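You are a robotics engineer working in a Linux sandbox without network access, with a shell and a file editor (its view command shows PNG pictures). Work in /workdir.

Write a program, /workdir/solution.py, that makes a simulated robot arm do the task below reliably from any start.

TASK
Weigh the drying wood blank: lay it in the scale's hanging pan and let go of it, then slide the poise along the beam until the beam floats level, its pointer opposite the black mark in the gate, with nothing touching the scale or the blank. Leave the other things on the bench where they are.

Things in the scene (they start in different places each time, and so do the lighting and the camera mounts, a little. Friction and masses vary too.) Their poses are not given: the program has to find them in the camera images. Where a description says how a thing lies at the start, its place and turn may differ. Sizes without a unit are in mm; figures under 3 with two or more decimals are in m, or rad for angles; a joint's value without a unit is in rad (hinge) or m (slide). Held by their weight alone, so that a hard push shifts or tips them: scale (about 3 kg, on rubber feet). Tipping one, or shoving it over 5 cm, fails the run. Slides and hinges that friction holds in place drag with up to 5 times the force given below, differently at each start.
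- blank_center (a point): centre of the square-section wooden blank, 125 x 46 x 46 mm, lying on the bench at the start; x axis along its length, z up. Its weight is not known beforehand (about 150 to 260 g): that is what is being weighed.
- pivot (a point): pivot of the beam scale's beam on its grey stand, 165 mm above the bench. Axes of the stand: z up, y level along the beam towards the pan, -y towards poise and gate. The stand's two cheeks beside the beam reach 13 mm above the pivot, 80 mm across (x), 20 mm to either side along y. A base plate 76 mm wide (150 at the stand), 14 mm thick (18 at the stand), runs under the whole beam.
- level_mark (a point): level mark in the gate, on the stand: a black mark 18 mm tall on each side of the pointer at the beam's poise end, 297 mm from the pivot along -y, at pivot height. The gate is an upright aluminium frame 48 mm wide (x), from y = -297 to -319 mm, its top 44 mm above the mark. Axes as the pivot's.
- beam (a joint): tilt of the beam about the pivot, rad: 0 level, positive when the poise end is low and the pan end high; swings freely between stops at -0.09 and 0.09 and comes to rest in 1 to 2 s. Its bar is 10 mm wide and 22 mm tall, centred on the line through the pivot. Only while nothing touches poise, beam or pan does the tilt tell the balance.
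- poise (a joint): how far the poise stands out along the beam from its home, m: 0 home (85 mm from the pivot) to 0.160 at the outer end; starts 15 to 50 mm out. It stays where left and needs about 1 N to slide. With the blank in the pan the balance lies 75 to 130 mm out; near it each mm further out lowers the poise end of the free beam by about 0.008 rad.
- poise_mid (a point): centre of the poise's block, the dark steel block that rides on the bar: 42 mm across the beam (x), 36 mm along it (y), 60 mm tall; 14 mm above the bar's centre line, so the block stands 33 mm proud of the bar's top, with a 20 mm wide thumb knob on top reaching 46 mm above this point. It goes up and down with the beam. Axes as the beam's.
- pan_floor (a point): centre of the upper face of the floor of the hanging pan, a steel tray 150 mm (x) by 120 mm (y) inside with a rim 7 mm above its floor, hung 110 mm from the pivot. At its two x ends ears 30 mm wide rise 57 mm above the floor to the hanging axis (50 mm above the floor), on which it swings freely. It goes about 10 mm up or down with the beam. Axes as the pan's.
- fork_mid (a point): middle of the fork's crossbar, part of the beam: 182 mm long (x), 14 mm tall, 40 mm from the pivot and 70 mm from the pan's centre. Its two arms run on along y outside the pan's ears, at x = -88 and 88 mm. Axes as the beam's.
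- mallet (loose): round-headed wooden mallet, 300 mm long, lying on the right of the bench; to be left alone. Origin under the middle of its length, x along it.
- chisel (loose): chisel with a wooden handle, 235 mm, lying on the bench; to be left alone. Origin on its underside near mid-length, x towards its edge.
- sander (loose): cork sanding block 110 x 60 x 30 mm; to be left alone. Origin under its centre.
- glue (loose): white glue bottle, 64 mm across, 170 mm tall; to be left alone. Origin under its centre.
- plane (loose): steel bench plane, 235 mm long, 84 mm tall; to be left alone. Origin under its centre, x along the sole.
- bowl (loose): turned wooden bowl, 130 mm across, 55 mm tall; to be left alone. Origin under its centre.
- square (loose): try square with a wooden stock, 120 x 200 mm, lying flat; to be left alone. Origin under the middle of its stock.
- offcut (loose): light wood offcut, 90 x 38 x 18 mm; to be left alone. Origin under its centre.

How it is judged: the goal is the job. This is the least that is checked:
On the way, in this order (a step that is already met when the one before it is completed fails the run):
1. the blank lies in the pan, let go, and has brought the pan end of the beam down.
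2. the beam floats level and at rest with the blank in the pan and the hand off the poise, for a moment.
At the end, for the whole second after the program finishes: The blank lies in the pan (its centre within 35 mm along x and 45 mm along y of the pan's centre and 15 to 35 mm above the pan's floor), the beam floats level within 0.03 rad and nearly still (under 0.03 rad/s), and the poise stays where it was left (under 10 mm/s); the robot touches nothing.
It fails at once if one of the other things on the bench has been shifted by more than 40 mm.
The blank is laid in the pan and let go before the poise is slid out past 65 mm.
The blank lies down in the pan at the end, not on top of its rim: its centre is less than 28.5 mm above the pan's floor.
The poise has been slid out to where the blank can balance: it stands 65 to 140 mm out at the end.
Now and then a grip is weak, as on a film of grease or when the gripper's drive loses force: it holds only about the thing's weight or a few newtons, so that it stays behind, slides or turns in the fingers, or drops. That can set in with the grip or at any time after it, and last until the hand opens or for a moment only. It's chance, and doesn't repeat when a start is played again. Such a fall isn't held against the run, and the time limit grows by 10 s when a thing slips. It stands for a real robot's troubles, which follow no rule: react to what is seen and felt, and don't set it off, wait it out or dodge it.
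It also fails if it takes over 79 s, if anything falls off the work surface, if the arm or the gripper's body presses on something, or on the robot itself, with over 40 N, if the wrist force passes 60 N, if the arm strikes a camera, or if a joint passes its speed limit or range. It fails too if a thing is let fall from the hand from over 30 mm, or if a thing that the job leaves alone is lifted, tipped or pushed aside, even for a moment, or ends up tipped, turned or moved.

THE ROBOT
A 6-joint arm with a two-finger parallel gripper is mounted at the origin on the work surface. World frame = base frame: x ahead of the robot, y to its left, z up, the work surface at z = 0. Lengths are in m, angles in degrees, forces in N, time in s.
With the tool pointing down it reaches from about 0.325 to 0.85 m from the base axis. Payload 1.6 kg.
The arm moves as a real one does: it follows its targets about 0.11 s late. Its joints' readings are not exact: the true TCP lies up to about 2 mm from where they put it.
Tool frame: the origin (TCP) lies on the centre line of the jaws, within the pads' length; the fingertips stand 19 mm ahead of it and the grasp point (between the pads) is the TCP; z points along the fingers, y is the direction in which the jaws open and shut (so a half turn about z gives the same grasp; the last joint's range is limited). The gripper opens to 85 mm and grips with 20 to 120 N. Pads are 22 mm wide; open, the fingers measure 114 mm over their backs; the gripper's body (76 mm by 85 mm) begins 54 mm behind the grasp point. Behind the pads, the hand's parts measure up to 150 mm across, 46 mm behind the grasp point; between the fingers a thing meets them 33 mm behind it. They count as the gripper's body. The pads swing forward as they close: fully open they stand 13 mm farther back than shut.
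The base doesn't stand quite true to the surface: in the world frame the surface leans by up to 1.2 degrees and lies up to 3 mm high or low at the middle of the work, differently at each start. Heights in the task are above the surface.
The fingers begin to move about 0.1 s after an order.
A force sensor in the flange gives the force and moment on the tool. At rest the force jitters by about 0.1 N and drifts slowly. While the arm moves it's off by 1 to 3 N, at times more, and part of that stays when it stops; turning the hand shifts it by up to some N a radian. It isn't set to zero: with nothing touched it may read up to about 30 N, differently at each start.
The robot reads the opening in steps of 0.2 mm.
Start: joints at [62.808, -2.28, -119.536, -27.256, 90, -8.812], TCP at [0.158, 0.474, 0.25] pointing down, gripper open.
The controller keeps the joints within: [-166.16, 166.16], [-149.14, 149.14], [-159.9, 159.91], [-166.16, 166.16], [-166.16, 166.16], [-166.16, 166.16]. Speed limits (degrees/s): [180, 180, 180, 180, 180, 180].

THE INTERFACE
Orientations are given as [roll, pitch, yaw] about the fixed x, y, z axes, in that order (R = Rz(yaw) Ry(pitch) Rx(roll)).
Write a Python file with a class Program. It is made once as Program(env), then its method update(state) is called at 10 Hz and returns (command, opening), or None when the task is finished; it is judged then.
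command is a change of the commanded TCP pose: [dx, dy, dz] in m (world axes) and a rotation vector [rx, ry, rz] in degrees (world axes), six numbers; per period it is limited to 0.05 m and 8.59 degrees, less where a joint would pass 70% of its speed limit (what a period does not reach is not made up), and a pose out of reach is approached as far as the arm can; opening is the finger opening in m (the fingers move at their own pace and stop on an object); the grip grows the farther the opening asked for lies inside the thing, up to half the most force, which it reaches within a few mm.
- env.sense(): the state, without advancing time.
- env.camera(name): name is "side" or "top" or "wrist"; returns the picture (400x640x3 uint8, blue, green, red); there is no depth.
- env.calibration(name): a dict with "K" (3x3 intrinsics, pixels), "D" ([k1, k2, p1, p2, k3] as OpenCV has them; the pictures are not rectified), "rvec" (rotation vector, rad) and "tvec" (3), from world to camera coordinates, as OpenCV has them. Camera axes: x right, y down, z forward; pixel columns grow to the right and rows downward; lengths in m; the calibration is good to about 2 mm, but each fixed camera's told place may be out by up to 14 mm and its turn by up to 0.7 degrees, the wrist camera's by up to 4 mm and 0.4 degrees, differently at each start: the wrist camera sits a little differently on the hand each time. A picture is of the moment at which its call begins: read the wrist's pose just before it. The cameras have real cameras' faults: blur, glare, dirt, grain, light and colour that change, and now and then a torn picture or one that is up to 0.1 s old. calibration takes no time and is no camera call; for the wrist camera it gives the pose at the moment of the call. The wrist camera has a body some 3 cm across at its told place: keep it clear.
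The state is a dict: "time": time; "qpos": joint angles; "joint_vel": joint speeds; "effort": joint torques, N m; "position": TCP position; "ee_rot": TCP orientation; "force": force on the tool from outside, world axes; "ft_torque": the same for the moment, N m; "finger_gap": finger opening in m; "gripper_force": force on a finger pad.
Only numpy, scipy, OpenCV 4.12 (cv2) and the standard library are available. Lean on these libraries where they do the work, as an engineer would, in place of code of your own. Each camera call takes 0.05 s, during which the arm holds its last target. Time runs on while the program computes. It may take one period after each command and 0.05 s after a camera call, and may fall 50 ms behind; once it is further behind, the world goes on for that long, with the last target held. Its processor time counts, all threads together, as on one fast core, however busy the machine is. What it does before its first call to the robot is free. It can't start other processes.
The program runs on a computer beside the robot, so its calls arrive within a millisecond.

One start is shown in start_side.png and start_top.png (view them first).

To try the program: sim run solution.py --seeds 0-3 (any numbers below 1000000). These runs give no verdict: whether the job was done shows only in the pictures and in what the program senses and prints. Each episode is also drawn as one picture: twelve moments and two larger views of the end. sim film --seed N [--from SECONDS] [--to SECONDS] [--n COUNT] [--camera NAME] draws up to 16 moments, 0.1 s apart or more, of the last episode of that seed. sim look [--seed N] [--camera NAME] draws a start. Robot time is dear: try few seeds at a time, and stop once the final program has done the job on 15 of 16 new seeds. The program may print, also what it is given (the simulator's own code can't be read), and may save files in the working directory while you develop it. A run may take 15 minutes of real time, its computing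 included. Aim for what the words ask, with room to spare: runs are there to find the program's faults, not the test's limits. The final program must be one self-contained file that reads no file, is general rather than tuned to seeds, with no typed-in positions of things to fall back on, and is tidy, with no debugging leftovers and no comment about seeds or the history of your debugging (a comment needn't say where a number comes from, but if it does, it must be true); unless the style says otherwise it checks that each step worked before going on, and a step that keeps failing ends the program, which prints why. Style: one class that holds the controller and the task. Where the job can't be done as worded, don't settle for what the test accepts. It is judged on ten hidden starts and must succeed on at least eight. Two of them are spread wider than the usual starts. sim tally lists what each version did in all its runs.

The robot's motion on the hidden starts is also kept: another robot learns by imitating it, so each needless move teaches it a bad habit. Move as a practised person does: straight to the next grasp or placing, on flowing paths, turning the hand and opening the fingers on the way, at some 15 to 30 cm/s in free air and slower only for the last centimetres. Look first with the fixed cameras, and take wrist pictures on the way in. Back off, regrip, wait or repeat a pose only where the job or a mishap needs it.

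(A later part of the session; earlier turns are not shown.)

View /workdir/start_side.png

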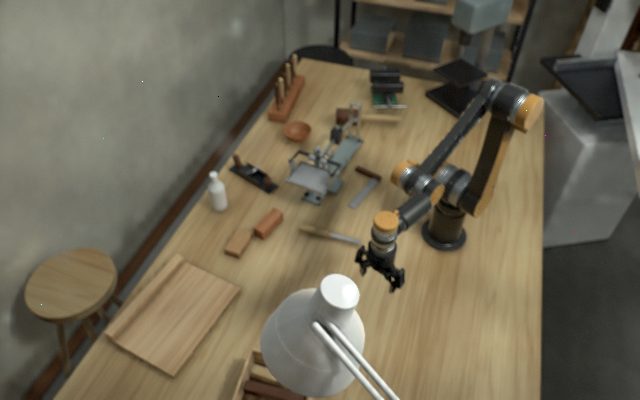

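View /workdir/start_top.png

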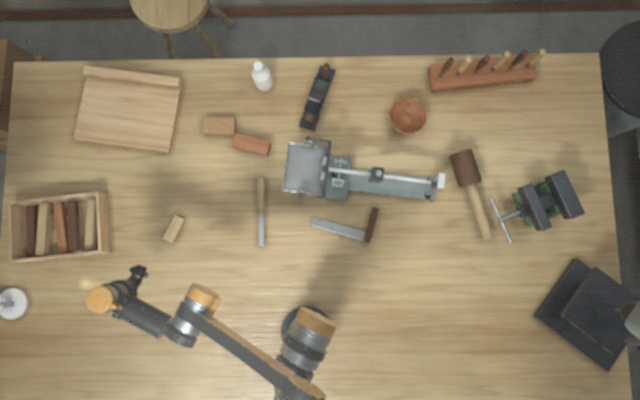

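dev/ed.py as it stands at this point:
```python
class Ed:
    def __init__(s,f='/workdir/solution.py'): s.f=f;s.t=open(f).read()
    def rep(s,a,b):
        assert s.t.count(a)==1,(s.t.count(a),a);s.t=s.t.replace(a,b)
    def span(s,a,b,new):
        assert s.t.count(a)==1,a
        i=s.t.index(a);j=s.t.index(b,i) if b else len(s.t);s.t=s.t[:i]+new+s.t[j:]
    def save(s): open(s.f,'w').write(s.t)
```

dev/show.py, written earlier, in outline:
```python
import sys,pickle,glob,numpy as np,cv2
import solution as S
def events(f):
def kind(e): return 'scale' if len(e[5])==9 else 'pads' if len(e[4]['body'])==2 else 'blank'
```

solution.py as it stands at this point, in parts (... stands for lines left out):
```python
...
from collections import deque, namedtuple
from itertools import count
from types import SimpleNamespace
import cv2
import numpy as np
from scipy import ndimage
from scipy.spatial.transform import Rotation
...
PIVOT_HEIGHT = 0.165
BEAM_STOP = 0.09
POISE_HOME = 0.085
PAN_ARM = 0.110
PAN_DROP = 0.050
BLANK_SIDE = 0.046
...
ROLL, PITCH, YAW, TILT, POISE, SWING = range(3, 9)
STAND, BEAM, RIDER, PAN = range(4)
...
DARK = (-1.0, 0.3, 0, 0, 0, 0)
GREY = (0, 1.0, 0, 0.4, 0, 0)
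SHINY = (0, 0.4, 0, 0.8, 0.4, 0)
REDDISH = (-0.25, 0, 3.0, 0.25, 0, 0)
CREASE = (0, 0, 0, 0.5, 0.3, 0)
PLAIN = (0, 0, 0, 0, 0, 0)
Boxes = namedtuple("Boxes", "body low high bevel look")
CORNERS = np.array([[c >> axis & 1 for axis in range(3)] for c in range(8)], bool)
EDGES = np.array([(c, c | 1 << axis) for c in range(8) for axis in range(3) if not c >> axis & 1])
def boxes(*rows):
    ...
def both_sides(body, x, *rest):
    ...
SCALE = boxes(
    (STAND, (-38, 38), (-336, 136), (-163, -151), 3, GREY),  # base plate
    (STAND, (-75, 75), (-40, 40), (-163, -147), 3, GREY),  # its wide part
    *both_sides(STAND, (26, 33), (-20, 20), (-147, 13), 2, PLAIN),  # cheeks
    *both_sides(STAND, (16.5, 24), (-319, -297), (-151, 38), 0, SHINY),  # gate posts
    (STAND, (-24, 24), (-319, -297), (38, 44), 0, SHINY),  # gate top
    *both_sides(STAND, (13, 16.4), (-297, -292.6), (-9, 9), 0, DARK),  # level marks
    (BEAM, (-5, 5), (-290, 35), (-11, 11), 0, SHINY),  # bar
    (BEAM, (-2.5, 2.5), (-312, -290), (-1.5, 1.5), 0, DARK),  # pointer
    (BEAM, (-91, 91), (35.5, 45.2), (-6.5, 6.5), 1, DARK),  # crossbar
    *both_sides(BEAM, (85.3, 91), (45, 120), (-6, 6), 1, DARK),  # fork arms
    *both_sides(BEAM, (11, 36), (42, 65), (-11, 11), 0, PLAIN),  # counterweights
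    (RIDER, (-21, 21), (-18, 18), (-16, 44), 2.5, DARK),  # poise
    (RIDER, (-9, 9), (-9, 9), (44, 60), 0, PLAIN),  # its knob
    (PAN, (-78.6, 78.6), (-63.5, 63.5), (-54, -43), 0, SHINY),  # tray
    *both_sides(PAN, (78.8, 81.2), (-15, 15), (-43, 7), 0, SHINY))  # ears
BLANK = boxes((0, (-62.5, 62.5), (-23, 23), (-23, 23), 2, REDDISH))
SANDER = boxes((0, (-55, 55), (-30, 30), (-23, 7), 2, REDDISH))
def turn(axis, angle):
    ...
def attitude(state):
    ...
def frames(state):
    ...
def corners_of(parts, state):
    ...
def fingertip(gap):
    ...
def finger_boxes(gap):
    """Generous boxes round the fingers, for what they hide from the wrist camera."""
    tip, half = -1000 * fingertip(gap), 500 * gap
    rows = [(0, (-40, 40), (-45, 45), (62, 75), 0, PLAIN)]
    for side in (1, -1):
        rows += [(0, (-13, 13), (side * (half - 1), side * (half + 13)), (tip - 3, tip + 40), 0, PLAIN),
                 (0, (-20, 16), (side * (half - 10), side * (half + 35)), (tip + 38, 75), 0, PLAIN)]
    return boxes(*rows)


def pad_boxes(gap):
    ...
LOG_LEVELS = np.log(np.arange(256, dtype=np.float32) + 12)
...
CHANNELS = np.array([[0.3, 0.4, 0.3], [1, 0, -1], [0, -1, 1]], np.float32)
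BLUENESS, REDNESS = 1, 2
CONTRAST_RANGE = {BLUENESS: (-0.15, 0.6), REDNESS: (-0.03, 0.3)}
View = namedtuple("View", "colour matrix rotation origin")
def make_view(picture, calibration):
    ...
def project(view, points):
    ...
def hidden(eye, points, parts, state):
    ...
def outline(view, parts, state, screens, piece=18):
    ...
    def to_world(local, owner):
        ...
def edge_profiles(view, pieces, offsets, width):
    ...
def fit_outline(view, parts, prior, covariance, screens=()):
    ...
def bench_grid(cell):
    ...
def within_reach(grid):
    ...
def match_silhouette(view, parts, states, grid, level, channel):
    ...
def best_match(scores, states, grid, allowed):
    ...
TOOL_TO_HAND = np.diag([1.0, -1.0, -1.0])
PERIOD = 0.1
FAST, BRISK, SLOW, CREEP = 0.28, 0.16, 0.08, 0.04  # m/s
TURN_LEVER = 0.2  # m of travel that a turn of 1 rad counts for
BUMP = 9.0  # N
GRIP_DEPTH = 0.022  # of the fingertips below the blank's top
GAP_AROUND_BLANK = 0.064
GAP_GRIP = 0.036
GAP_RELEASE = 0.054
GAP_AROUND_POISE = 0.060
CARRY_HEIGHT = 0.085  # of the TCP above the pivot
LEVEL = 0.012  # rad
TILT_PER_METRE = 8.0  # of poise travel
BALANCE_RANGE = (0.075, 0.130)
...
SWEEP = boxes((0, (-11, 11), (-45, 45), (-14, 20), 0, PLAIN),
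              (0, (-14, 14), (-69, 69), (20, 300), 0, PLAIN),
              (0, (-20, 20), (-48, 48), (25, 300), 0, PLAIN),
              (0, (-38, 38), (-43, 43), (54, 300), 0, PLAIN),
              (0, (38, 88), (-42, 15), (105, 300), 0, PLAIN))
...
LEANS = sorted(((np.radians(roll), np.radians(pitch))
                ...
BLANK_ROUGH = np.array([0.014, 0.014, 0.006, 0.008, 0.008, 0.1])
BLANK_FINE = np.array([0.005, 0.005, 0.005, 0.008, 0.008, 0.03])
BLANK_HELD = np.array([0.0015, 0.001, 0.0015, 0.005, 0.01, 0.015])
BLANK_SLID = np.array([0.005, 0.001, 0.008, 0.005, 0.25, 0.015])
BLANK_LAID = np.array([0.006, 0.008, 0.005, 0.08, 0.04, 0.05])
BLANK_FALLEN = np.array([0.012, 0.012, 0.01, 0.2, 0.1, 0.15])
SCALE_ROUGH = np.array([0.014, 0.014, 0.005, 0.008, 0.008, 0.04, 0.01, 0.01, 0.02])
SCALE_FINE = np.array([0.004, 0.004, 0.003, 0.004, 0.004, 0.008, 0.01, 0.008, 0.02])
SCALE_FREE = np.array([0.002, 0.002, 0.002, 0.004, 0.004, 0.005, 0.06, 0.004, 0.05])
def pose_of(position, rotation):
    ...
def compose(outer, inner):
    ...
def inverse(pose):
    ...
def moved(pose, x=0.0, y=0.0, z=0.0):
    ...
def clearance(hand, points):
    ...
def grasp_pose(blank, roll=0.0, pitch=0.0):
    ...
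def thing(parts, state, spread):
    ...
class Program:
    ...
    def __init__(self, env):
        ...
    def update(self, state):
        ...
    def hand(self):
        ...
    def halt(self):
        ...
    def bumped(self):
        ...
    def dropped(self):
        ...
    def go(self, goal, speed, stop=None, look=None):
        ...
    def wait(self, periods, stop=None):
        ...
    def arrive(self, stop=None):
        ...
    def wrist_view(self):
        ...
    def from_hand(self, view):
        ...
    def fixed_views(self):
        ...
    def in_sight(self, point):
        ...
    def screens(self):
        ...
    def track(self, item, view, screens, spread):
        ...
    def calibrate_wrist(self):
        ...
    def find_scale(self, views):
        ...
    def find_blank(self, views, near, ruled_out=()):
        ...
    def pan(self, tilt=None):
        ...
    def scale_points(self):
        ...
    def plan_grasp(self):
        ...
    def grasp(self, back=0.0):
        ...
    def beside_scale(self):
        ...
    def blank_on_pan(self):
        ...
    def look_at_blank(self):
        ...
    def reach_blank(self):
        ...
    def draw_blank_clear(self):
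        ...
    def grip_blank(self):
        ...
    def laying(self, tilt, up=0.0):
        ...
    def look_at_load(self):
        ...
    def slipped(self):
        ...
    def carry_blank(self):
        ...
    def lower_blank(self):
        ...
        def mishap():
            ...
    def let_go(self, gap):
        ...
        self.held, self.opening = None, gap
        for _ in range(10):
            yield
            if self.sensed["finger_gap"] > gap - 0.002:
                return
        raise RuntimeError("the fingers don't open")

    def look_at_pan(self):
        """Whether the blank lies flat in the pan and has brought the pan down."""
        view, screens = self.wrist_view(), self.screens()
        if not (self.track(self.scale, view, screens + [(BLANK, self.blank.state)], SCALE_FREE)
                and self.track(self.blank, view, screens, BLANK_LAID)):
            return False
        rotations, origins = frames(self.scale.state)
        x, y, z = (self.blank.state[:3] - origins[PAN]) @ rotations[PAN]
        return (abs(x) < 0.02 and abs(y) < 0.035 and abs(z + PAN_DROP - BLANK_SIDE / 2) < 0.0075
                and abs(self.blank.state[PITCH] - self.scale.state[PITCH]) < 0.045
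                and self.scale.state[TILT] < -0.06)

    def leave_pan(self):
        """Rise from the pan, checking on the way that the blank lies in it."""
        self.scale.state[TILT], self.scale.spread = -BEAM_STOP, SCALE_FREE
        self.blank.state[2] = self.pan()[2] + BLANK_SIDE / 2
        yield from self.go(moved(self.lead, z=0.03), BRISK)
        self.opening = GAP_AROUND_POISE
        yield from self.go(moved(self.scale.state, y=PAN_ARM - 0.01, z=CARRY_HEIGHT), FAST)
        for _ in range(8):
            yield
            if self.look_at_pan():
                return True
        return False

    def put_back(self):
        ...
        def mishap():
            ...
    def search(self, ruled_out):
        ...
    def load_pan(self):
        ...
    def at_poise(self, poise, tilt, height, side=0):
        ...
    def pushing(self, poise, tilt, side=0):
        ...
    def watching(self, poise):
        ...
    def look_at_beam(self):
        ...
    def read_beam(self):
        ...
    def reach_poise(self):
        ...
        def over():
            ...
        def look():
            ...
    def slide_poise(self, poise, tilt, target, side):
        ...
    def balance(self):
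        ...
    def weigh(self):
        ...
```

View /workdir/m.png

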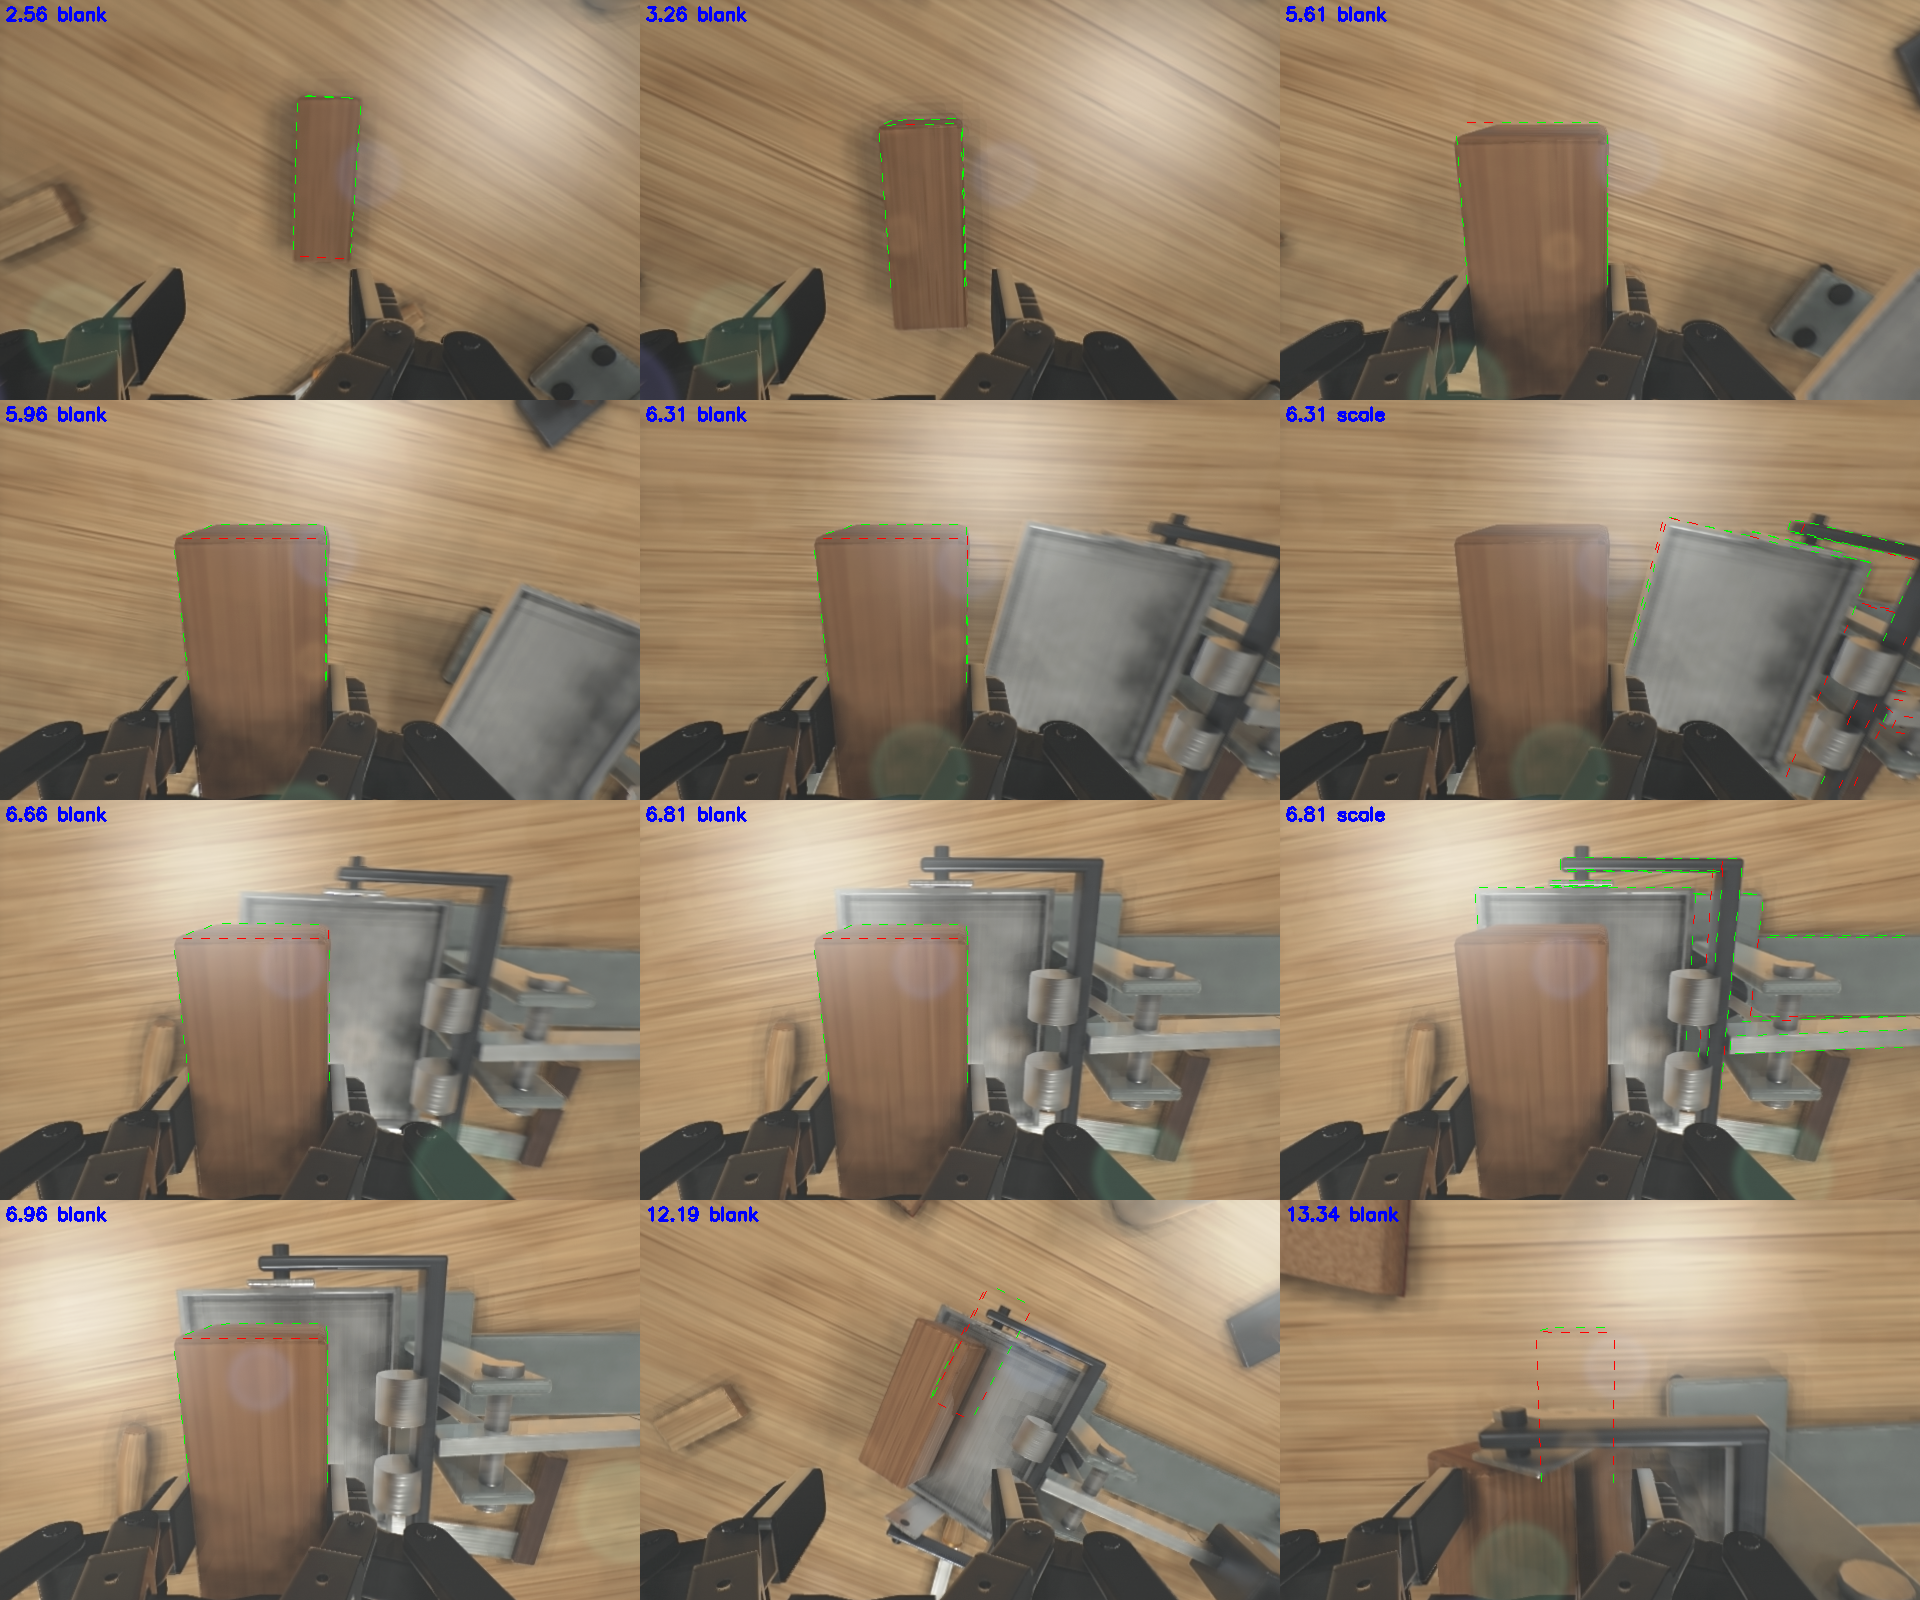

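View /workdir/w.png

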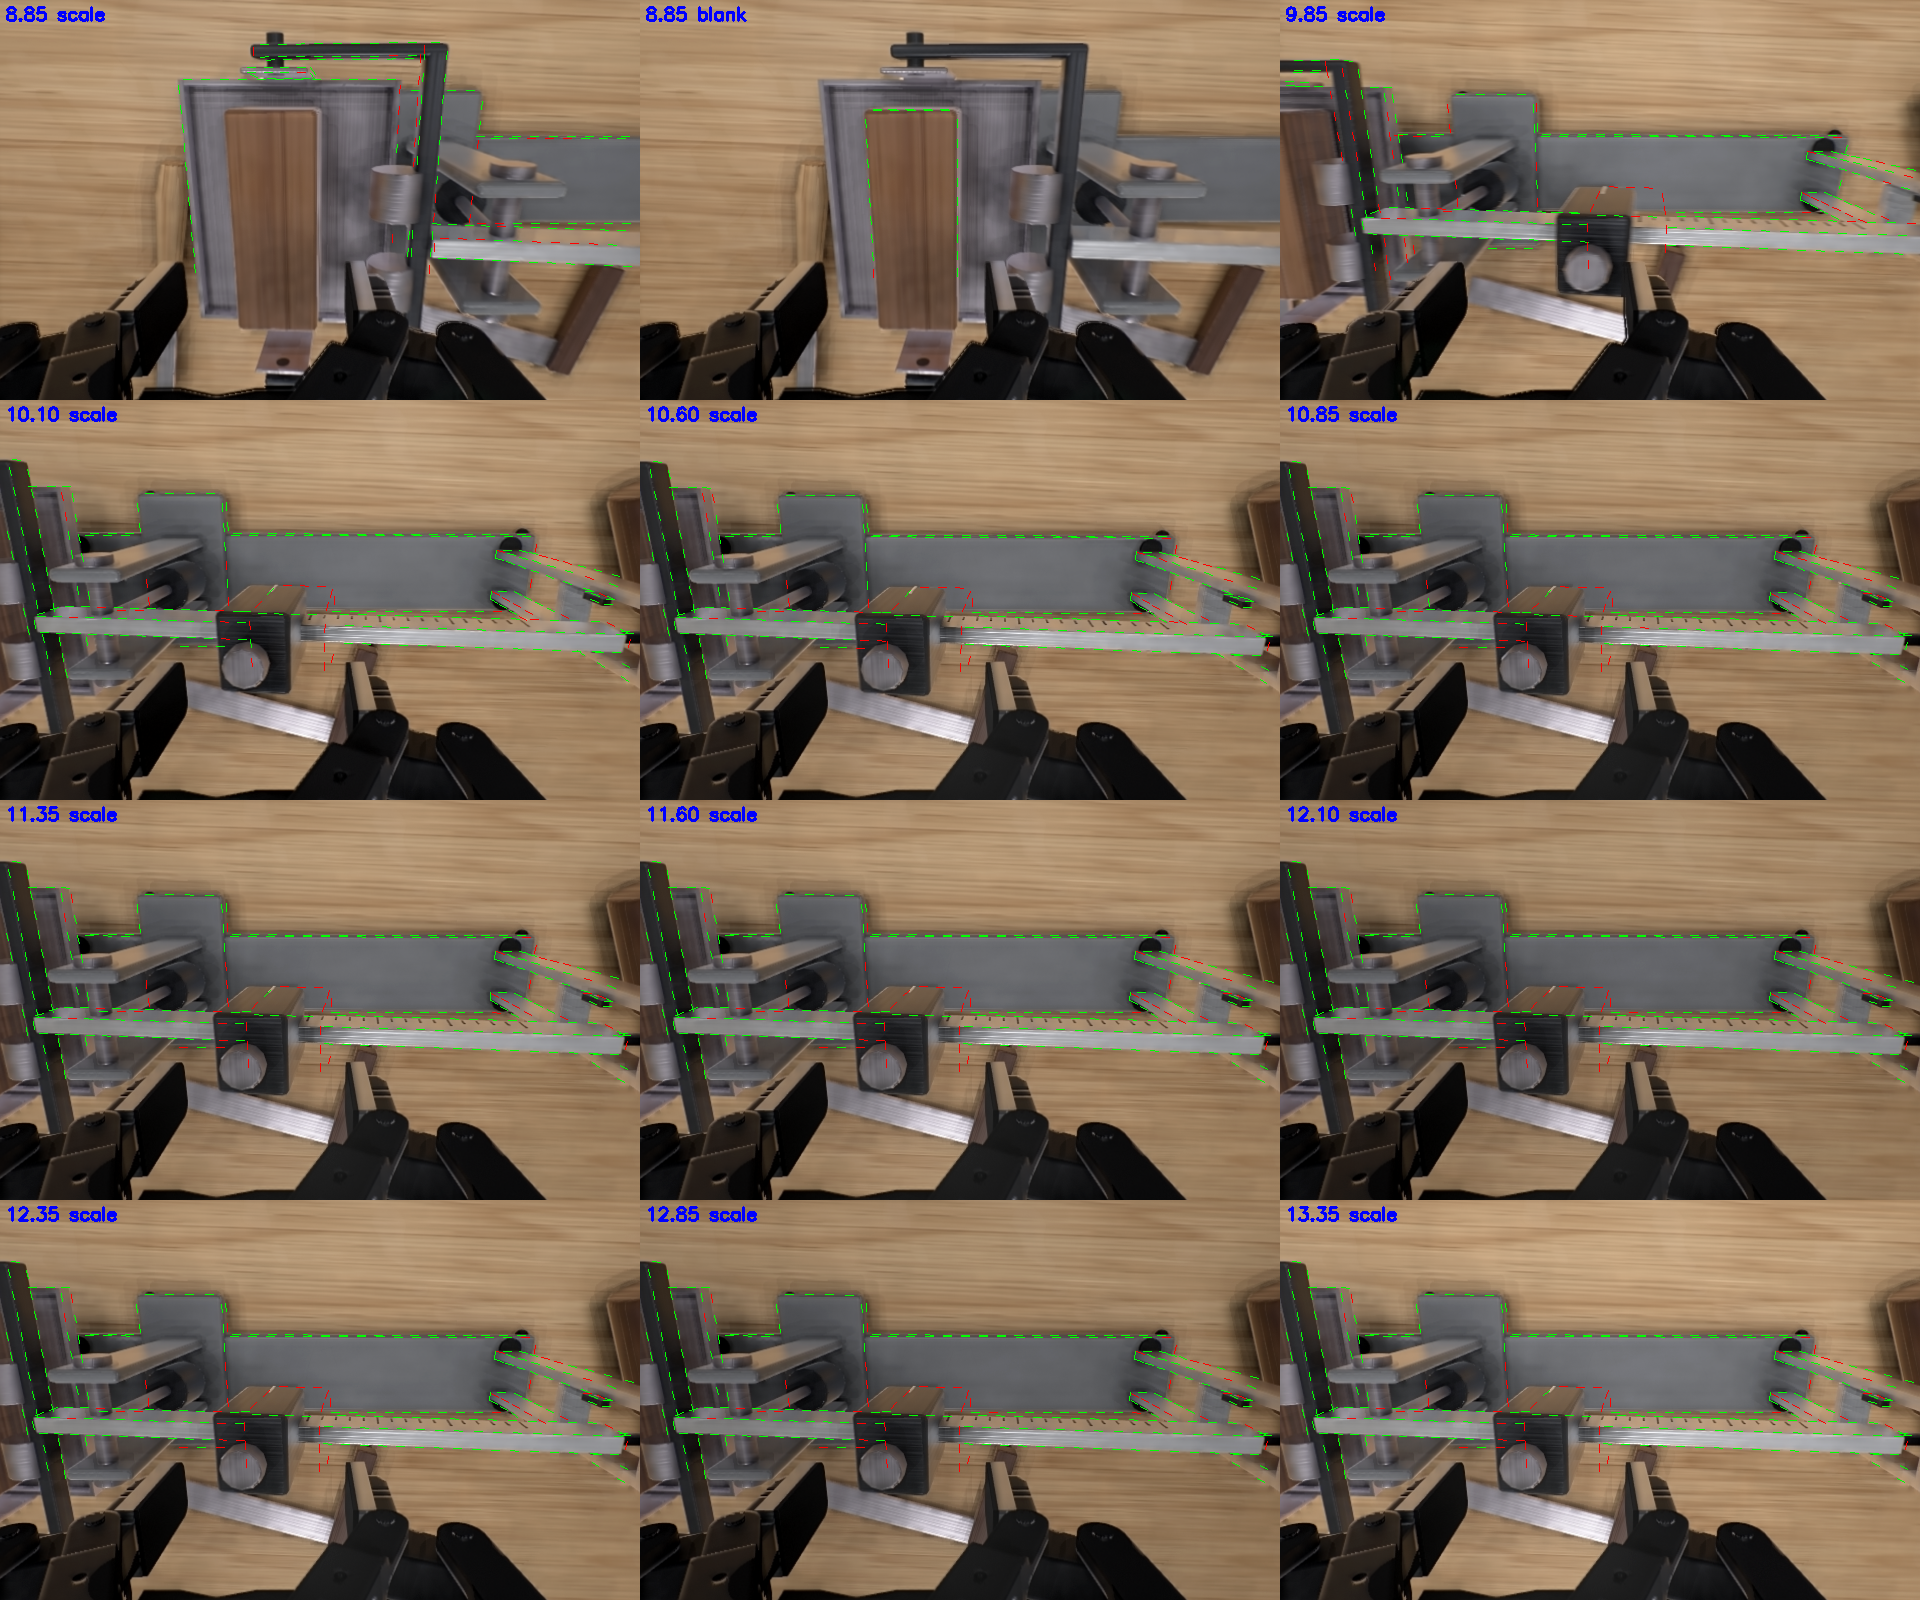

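```bash
cd /workdir; export OMP_NUM_THREADS=1 OPENBLAS_NUM_THREADS=1; python3 - <<'E'
import sys;sys.path.insert(0,'dev')
from ed import Ed
e=Ed()
e.span('    rows = [(0, (-40, 40)','    return boxes(*rows)','''    rows = [(0, (-40, 16), (-45, 45), (62, 75), 0, PLAIN)]
    for side in (1, -1):
        rows += [(0, (-13, 13), (side * (half - 1), side * (half + 13)), (tip - 3, tip + 40), 0, PLAIN),
                 (0, (-15, 15), (side * (half - 4), side * (half + 35)), (tip + 38, 75), 0, PLAIN),
                 (0, (-20, 20), (side * (half - 13), side * (half + 15)), (tip + 54, 75), 0, PLAIN)]
''')
e.save()
E
cat > dev/t_bev.py <<'E'
import sys;sys.path.insert(0,'dev')
from show import *
for f in sorted(glob.glob('data/r*')):
    print(f)
    for e in events(f):
        if e[0]=='pic': pic=e
        if e[0]=='fit' and kind(e)=='blank' and e[1]<10:
            if e[6][4,4]>.05: continue
            v=S.make_view(pic[4],pic[3])._replace(rotation=e[3]['rotation'],origin=e[3]['origin'])
            sc=[(S.finger_boxes(pic[2]['finger_gap']),e[7][0][1])]+[(S.Boxes(**b),q) for b,q in e[7][1:]]
            o='%5.2f %-14s z%3.0f'%(e[1],e[2][-14:],pic[2]['position'][2]*1e3)
            for b in (2,3,4):
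                B=S.BLANK._replace(bevel=np.array([b*1e-3]));r=S.fit_outline(v,B,e[8].state,np.diag(np.maximum(np.diag(e[6]),.004**2)),sc)
                o+=' | %s %.2f %.2f'%((r.state[[0,1,2,4]]*1e3).round(1),r.support,r.pieces.found.mean())
            print(o)
    for e in events(f):
        if e[0]=='tick' and 'carry' in e[4]: print('grip at',e[1]['position']);break
    for e in events(f):
        if e[0]=='fit' and 'look_at_pan' in e[2] and kind(e)=='scale': print('laid z',e[8].state[2]-.0099-.027+.11*e[8].state[3]);break
    T=[e for e in events(f) if e[0]=='tick' and 'read_beam' in e[4]]
    if T: print('offset',(T[-1][2][:3]-T[-1][1]['position'])*1e3, next(e for e in events(f) if e[0]=='tick')[1]['position'])
E
python3 dev/t_bev.py
```

```text
data/r1799218047_16363.pkl
 1.50 .look_at_blank z233 | [472.5 387.1  28.3  -0.2] 0.88 0.66 | [472.4 386.9  28.6  -0.3] 0.88 0.68 | [473.1 385.2  25.9  -0.5] 0.86 0.69
 1.85 .look_at_blank z224 | [474.6 386.8  28.6  -0.1] 0.92 0.94 | [474.5 387.1  30.   -0.1] 0.92 0.94 | [474.3 387.4  31.9  -0. ] 0.96 0.97
 5.00 o.look_at_load z201 | [ -6.6   0.7 -21.9 -68.6] 0.93 0.74 | [ -6.4   0.7 -20.8 -74.8] 0.89 0.72 | [ -6.2   0.7 -19.9 -82.4] 0.85 0.68
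 5.35 o.look_at_load z238 | [ -6.2   1.  -21.2 -43.8] 0.96 0.79 | [ -6.    0.9 -20.  -50. ] 0.89 0.77 | [ -5.4   0.6 -18.1 -26.8] 0.90 0.75
 5.70 o.look_at_load z246 | [ -6.3   0.7 -21.1 -54.7] 0.93 0.79 | [ -6.    0.7 -19.9 -52.2] 0.93 0.80 | [ -5.7   0.6 -18.6 -51.6] 0.89 0.73
 5.95 k.look_at_load z249 | [ -5.    0.6 -19.4   1.4] 0.90 0.89 | [ -4.7   0.6 -18.    6.3] 0.83 0.77 | [ -4.5   0.7 -17.2   9.7] 0.75 0.70
 6.10 o.look_at_load z248 | [ -5.1   0.7 -19.4   1.9] 0.70 0.72 | [ -4.9   0.7 -18.2   6.6] 0.66 0.64 | [ -6.    0.6 -19.8 -89.7] 0.70 0.59
 7.85 an.look_at_pan z228 | [545.5 154.7 129.5 -25.1] 0.89 0.94 | [545.8 154.8 131.  -23.9] 0.77 0.87 | [545.2 154.9 129.5  -4.2] 0.91 0.89
grip at [0.47635143 0.38784034 0.04824047]
laid z 0.130396707627957
offset [-0.7680377  -1.14855319 -1.68688143] [0.15688904 0.47334735 0.24861467]
data/r1799218260_18571.pkl
 1.48 .look_at_blank z235 | [515.4 348.3  21.7   0.5] 0.94 0.80 | [514.3 349.2  24.1   0.6] 0.94 0.80 | [510.7 349.   26.    0.6] 1.00 0.75
 1.83 .look_at_blank z227 | [516.4 347.8  21.1  -0.6] 0.81 0.85 | [515.7 348.1  22.6  -0.4] 0.80 0.84 | [515.9 348.6  24.   -0.4] 0.80 0.81
 2.18 .look_at_blank z219 | [514.8 351.6  23.3  -0.3] 0.64 0.74 | [515.9 348.3  23.8  -0.1] 0.72 0.79 | [515.9 348.5  25.3  -0.1] 0.72 0.79
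 2.53 .look_at_blank z212 | [514.4 347.9  23.2  -0.3] 0.83 0.83 | [514.5 347.8  23.6  -0.1] 0.88 0.88 | [514.5 347.7  24.1   0. ] 0.96 0.96
 2.88 .look_at_blank z183 | [511.1 346.7  17.7   1.1] 1.00 0.96 | [511.4 346.4  19.2   1.3] 0.96 0.97 | [511.6 346.4  20.1   1.3] 0.96 0.97
 3.23 .look_at_blank z141 | [510.6 346.7  17.    1.9] 1.00 0.97 | [511.2 346.4  19.4   1.8] 1.00 1.00 | [511.2 346.7  19.    2.2] 0.96 0.95
 5.68 load.<genexpr> z203 | [ -1.7   0.5 -15.    6.3] 0.92 0.85 | [ -1.5   0.5 -14.1   8.1] 0.92 0.77 | [ -1.4   0.7 -15.3   8.8] 0.71 0.57
 6.03 load.<genexpr> z237 | [ -1.7   0.6 -15.5   8. ] 0.96 0.85 | [ -1.5   0.8 -15.    9.3] 0.96 0.74 | [ -1.3   0.8 -14.8   8.8] 0.96 0.74
 6.48 load.<genexpr> z246 | [ -0.6   0.2 -12.3  57.9] 0.92 0.88 | [ -0.4   0.2 -11.4  60.1] 0.92 0.88 | [-0.5 -0.6 -9.  56.5] 0.79 0.73
 6.63 load.<genexpr> z242 | [ -0.6   0.3 -12.3  57.5] 1.00 0.98 | [ -0.4   0.4 -11.5  59.5] 1.00 0.93 | [ -0.6   0.4 -11.3  56.2] 0.93 0.72
 8.58 an.look_at_pan z224 | [448.8 131.8 125.4  10.8] 0.97 0.96 | [448.9 131.8 126.6  15.1] 0.97 0.96 | [449.1 131.7 127.4  23.2] 0.97 0.98
grip at [0.51203903 0.34704625 0.0360428 ]
laid z 0.12948109220103923
offset [-0.52593382  0.75819414 -1.39060183] [0.15673546 0.47431991 0.24891297]
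data/r1799218260_18572.pkl
 2.05 .look_at_blank z226 | [591.9 219.8  20.6  -0.8] 0.88 0.91 | [592.1 219.7  21.1  -0.8] 0.73 0.80 | [592.4 219.3  21.5  -0.5] 0.87 0.91
 2.40 .look_at_blank z220 | [590.1 220.8  23.3  -0.7] 0.84 0.88 | [590.6 220.   22.6  -0.6] 0.84 0.88 | [590.2 220.1  22.   -0.2] 0.67 0.73
 2.85 .look_at_blank z212 | [589.2 218.3  18.7   1. ] 1.00 1.00 | [589.2 218.2  19.3   0.7] 1.00 1.00 | [589.1 218.   19.6   0.1] 1.00 1.00
 3.20 .look_at_blank z184 | [587.8 217.5  17.7   0.9] 1.00 0.95 | [587.9 217.6  18.8   0.9] 1.00 0.95 | [587.9 217.6  19.5   1. ] 1.00 0.95
 3.55 .look_at_blank z140 | [587.1 217.4  17.7   1.9] 1.00 0.94 | [587.7 217.5  19.6   1.8] 1.00 1.00 | [587.8 217.7  20.5   2.2] 1.00 1.00
 5.90 load.<genexpr> z205 | [ -0.3  -0.1 -17.4  11. ] 0.97 0.96 | [ -0.3   0.  -16.9   9.5] 1.00 0.96 | [ -0.3   0.  -16.1   8.1] 1.00 0.89
 6.25 load.<genexpr> z239 | [ -0.2  -0.4 -17.   17.6] 0.97 0.96 | [ -0.1  -0.5 -15.7  17.5] 0.97 0.91 | [ -0.2  -1.  -13.7  13. ] 0.80 0.84
 6.60 load.<genexpr> z248 | [ -0.1  -0.6 -17.   18.1] 1.00 0.96 | [ -0.   -0.6 -15.8  18.4] 0.94 0.89 | [ -0.3  -0.4 -15.7  12.5] 0.93 0.77
 6.75 load.<genexpr> z245 | [ -0.2  -0.5 -17.3  17.5] 1.00 1.00 | [ -0.   -0.6 -16.1  18.6] 0.97 0.98 | [ -0.1  -0.5 -15.4  15.6] 0.97 0.77
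 6.90 load.<genexpr> z239 | [ -0.1  -0.5 -16.8  18.9] 0.97 0.91 | [ -0.   -0.5 -15.7  18.7] 0.97 0.91 | [ -0.1  -0.2 -15.7  16.3] 0.93 0.66
 8.85 an.look_at_pan z223 | [466.6  57.7 119.4  19.3] 0.94 0.96 | [466.8  57.3 119.1  23.4] 1.00 1.00 | [466.9  57.3 119.8  29.5] 1.00 1.00
grip at [0.58787168 0.21917201 0.03959439]
laid z 0.1268388799383544
data/r1799218261_18568.pkl
 1.76 .look_at_blank z217 | [456.1 223.2  24.2  -0.4] 0.27 0.44 | [456.7 223.7  24.6  -0.5] 0.50 0.56 | [458.1 223.1  23.2  -0.3] 0.46 0.57
 2.11 .look_at_blank z203 | [454.  225.7  16.7  -0.9] 0.88 0.89 | [454.1 225.8  17.2  -0.9] 0.86 0.88 | [459.3 223.9  18.1  -0.5] 0.86 0.75
 2.46 .look_at_blank z172 | [453.7 226.8  22.9  -1.9] 1.00 0.97 | [453.6 226.6  24.1  -1.9] 0.96 0.94 | [453.4 228.1  18.6  -1.3] 0.88 0.91
 2.81 .look_at_blank z134 | [453.5 227.4  19.9  -1.4] 0.97 0.90 | [453.4 227.4  20.7  -1.2] 0.97 0.95 | [452.7 228.4  17.2  -1.1] 0.90 0.93
 3.06 .look_at_blank z119 | [454.9 227.2  17.6  -0.2] 0.90 0.88 | [454.9 227.2  18.6  -0.2] 0.90 0.86 | [455.9 227.6  16.2  -0.8] 0.84 0.89
 5.41 load.<genexpr> z198 | [ -2.6   1.7 -18.4 179.1] 0.96 0.76 | [ -2.4   1.8 -17.4 179.4] 0.93 0.74 | [ -2.2   1.7 -16.5 178.9] 0.93 0.72
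 5.76 load.<genexpr> z233 | [ -1.9   0.3 -14.5 180.6] 0.89 0.91 | [ -1.9   1.7 -17.  180.7] 0.93 0.79 | [ -1.7   1.8 -16.1 180.8] 0.90 0.69
 6.21 load.<genexpr> z245 | [ -1.4   0.1 -14.8 179.1] 0.89 0.89 | [ -1.2  -0.4 -13.2 178. ] 0.94 0.92 | [ -1.   -0.6 -11.8 177.6] 0.94 0.95
 6.36 load.<genexpr> z241 | [ -2.2   0.1 -14.9 179.3] 0.89 0.89 | [ -2.   -0.2 -13.6 179. ] 0.93 0.92 | [ -2.    1.6 -15.3 181.5] 0.94 0.80
 6.51 load.<genexpr> z238 | [ -2.1   0.1 -12.7 177.9] 0.96 0.94 | [ -1.9   0.  -11.6 178.3] 0.97 0.95 | [ -1.9   1.4 -14.1 177.8] 0.90 0.75
 6.66 load.<genexpr> z234 | [ -2.2   0.2 -13.5 178.4] 0.96 0.94 | [ -2.2   1.5 -15.5 178.9] 0.97 0.79 | [ -2.    1.5 -14.6 178.4] 0.90 0.75
 8.61 an.look_at_pan z218 | [531.3 119.2 121.2  -5.3] 0.97 0.96 | [531.2 119.1 122.5 -16.5] 0.97 0.98 | [531.3 119.4 121.4   3.4] 0.94 0.91
grip at [0.45393727 0.22776031 0.03569294]
laid z 0.12598388662219748
offset [-1.07276985 -0.07227014 -0.49808188] [0.15656191 0.4743974  0.2497974 ]
data/r1799218261_18573.pkl
 1.76 .look_at_blank z229 | [519.  262.2  16.4   0.3] 0.85 0.63 | [517.8 263.5  19.6   0.3] 0.85 0.63 | [516.9 264.5  22.2   0.2] 0.88 0.65
 2.11 .look_at_blank z222 | [516.2 263.2  16.4   0.7] 0.84 0.71 | [516.2 263.4  17.6   0.6] 0.84 0.71 | [516.2 263.7  18.9   0.6] 0.84 0.68
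 2.56 .look_at_blank z211 | [512.3 266.1  20.6   0.9] 0.88 0.88 | [512.8 266.4  21.4   1.2] 0.88 0.89 | [512.9 266.4  21.5   1.4] 0.86 0.88
 2.91 .look_at_blank z182 | [509.3 265.9  21.9   0.3] 0.92 0.92 | [510.  267.1  18.6  -0.3] 0.88 0.78 | [510.1 267.2  19.6  -0.2] 0.88 0.78
 3.26 .look_at_blank z139 | [510.  266.2  24.3  -1.4] 1.00 0.93 | [510.1 266.2  25.3  -1. ] 1.00 0.93 | [510.3 266.5  25.5  -1. ] 1.00 0.86
 5.61 load.<genexpr> z204 | [ -1.7  -0.1 -15.5   4.7] 1.00 0.79 | [ -1.6  -0.1 -15.1   3.3] 0.97 0.76 | [ -1.5   0.1 -14.4   3.5] 0.93 0.64
 5.96 load.<genexpr> z236 | [ -2.1   0.6 -17.1 -10.2] 1.00 0.79 | [ -1.8  -0.1 -14.3 -11. ] 1.00 0.83 | [ -1.6   0.1 -13.9  -9.6] 1.00 0.67
 6.31 load.<genexpr> z242 | [ -2.2   0.7 -17.4 -12.6] 0.97 0.76 | [ -1.8   0.1 -14.9 -13. ] 1.00 0.74 | [ -1.6   0.2 -14.3 -12.4] 0.97 0.67
 6.66 load.<genexpr> z248 | [ -2.    0.2 -17.2 -13.7] 0.90 0.71 | [ -1.6  -0.4 -14.3 -14. ] 0.83 0.67 | [ -1.5  -0.1 -13.8 -13.7] 0.83 0.67
 6.81 load.<genexpr> z244 | [ -2.    0.4 -17.3 -13.8] 1.00 0.79 | [ -1.7  -0.2 -14.6 -14.5] 1.00 0.83 | [ -1.5  -0.1 -13.9 -14.2] 1.00 0.74
 6.96 load.<genexpr> z239 | [ -2.    0.4 -17.5 -14.9] 1.00 0.79 | [ -1.6  -0.2 -14.7 -15.2] 1.00 0.83 | [ -1.5  -0.1 -14.2 -14.9] 1.00 0.72
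grip at [0.51127781 0.26795592 0.04159502]
```

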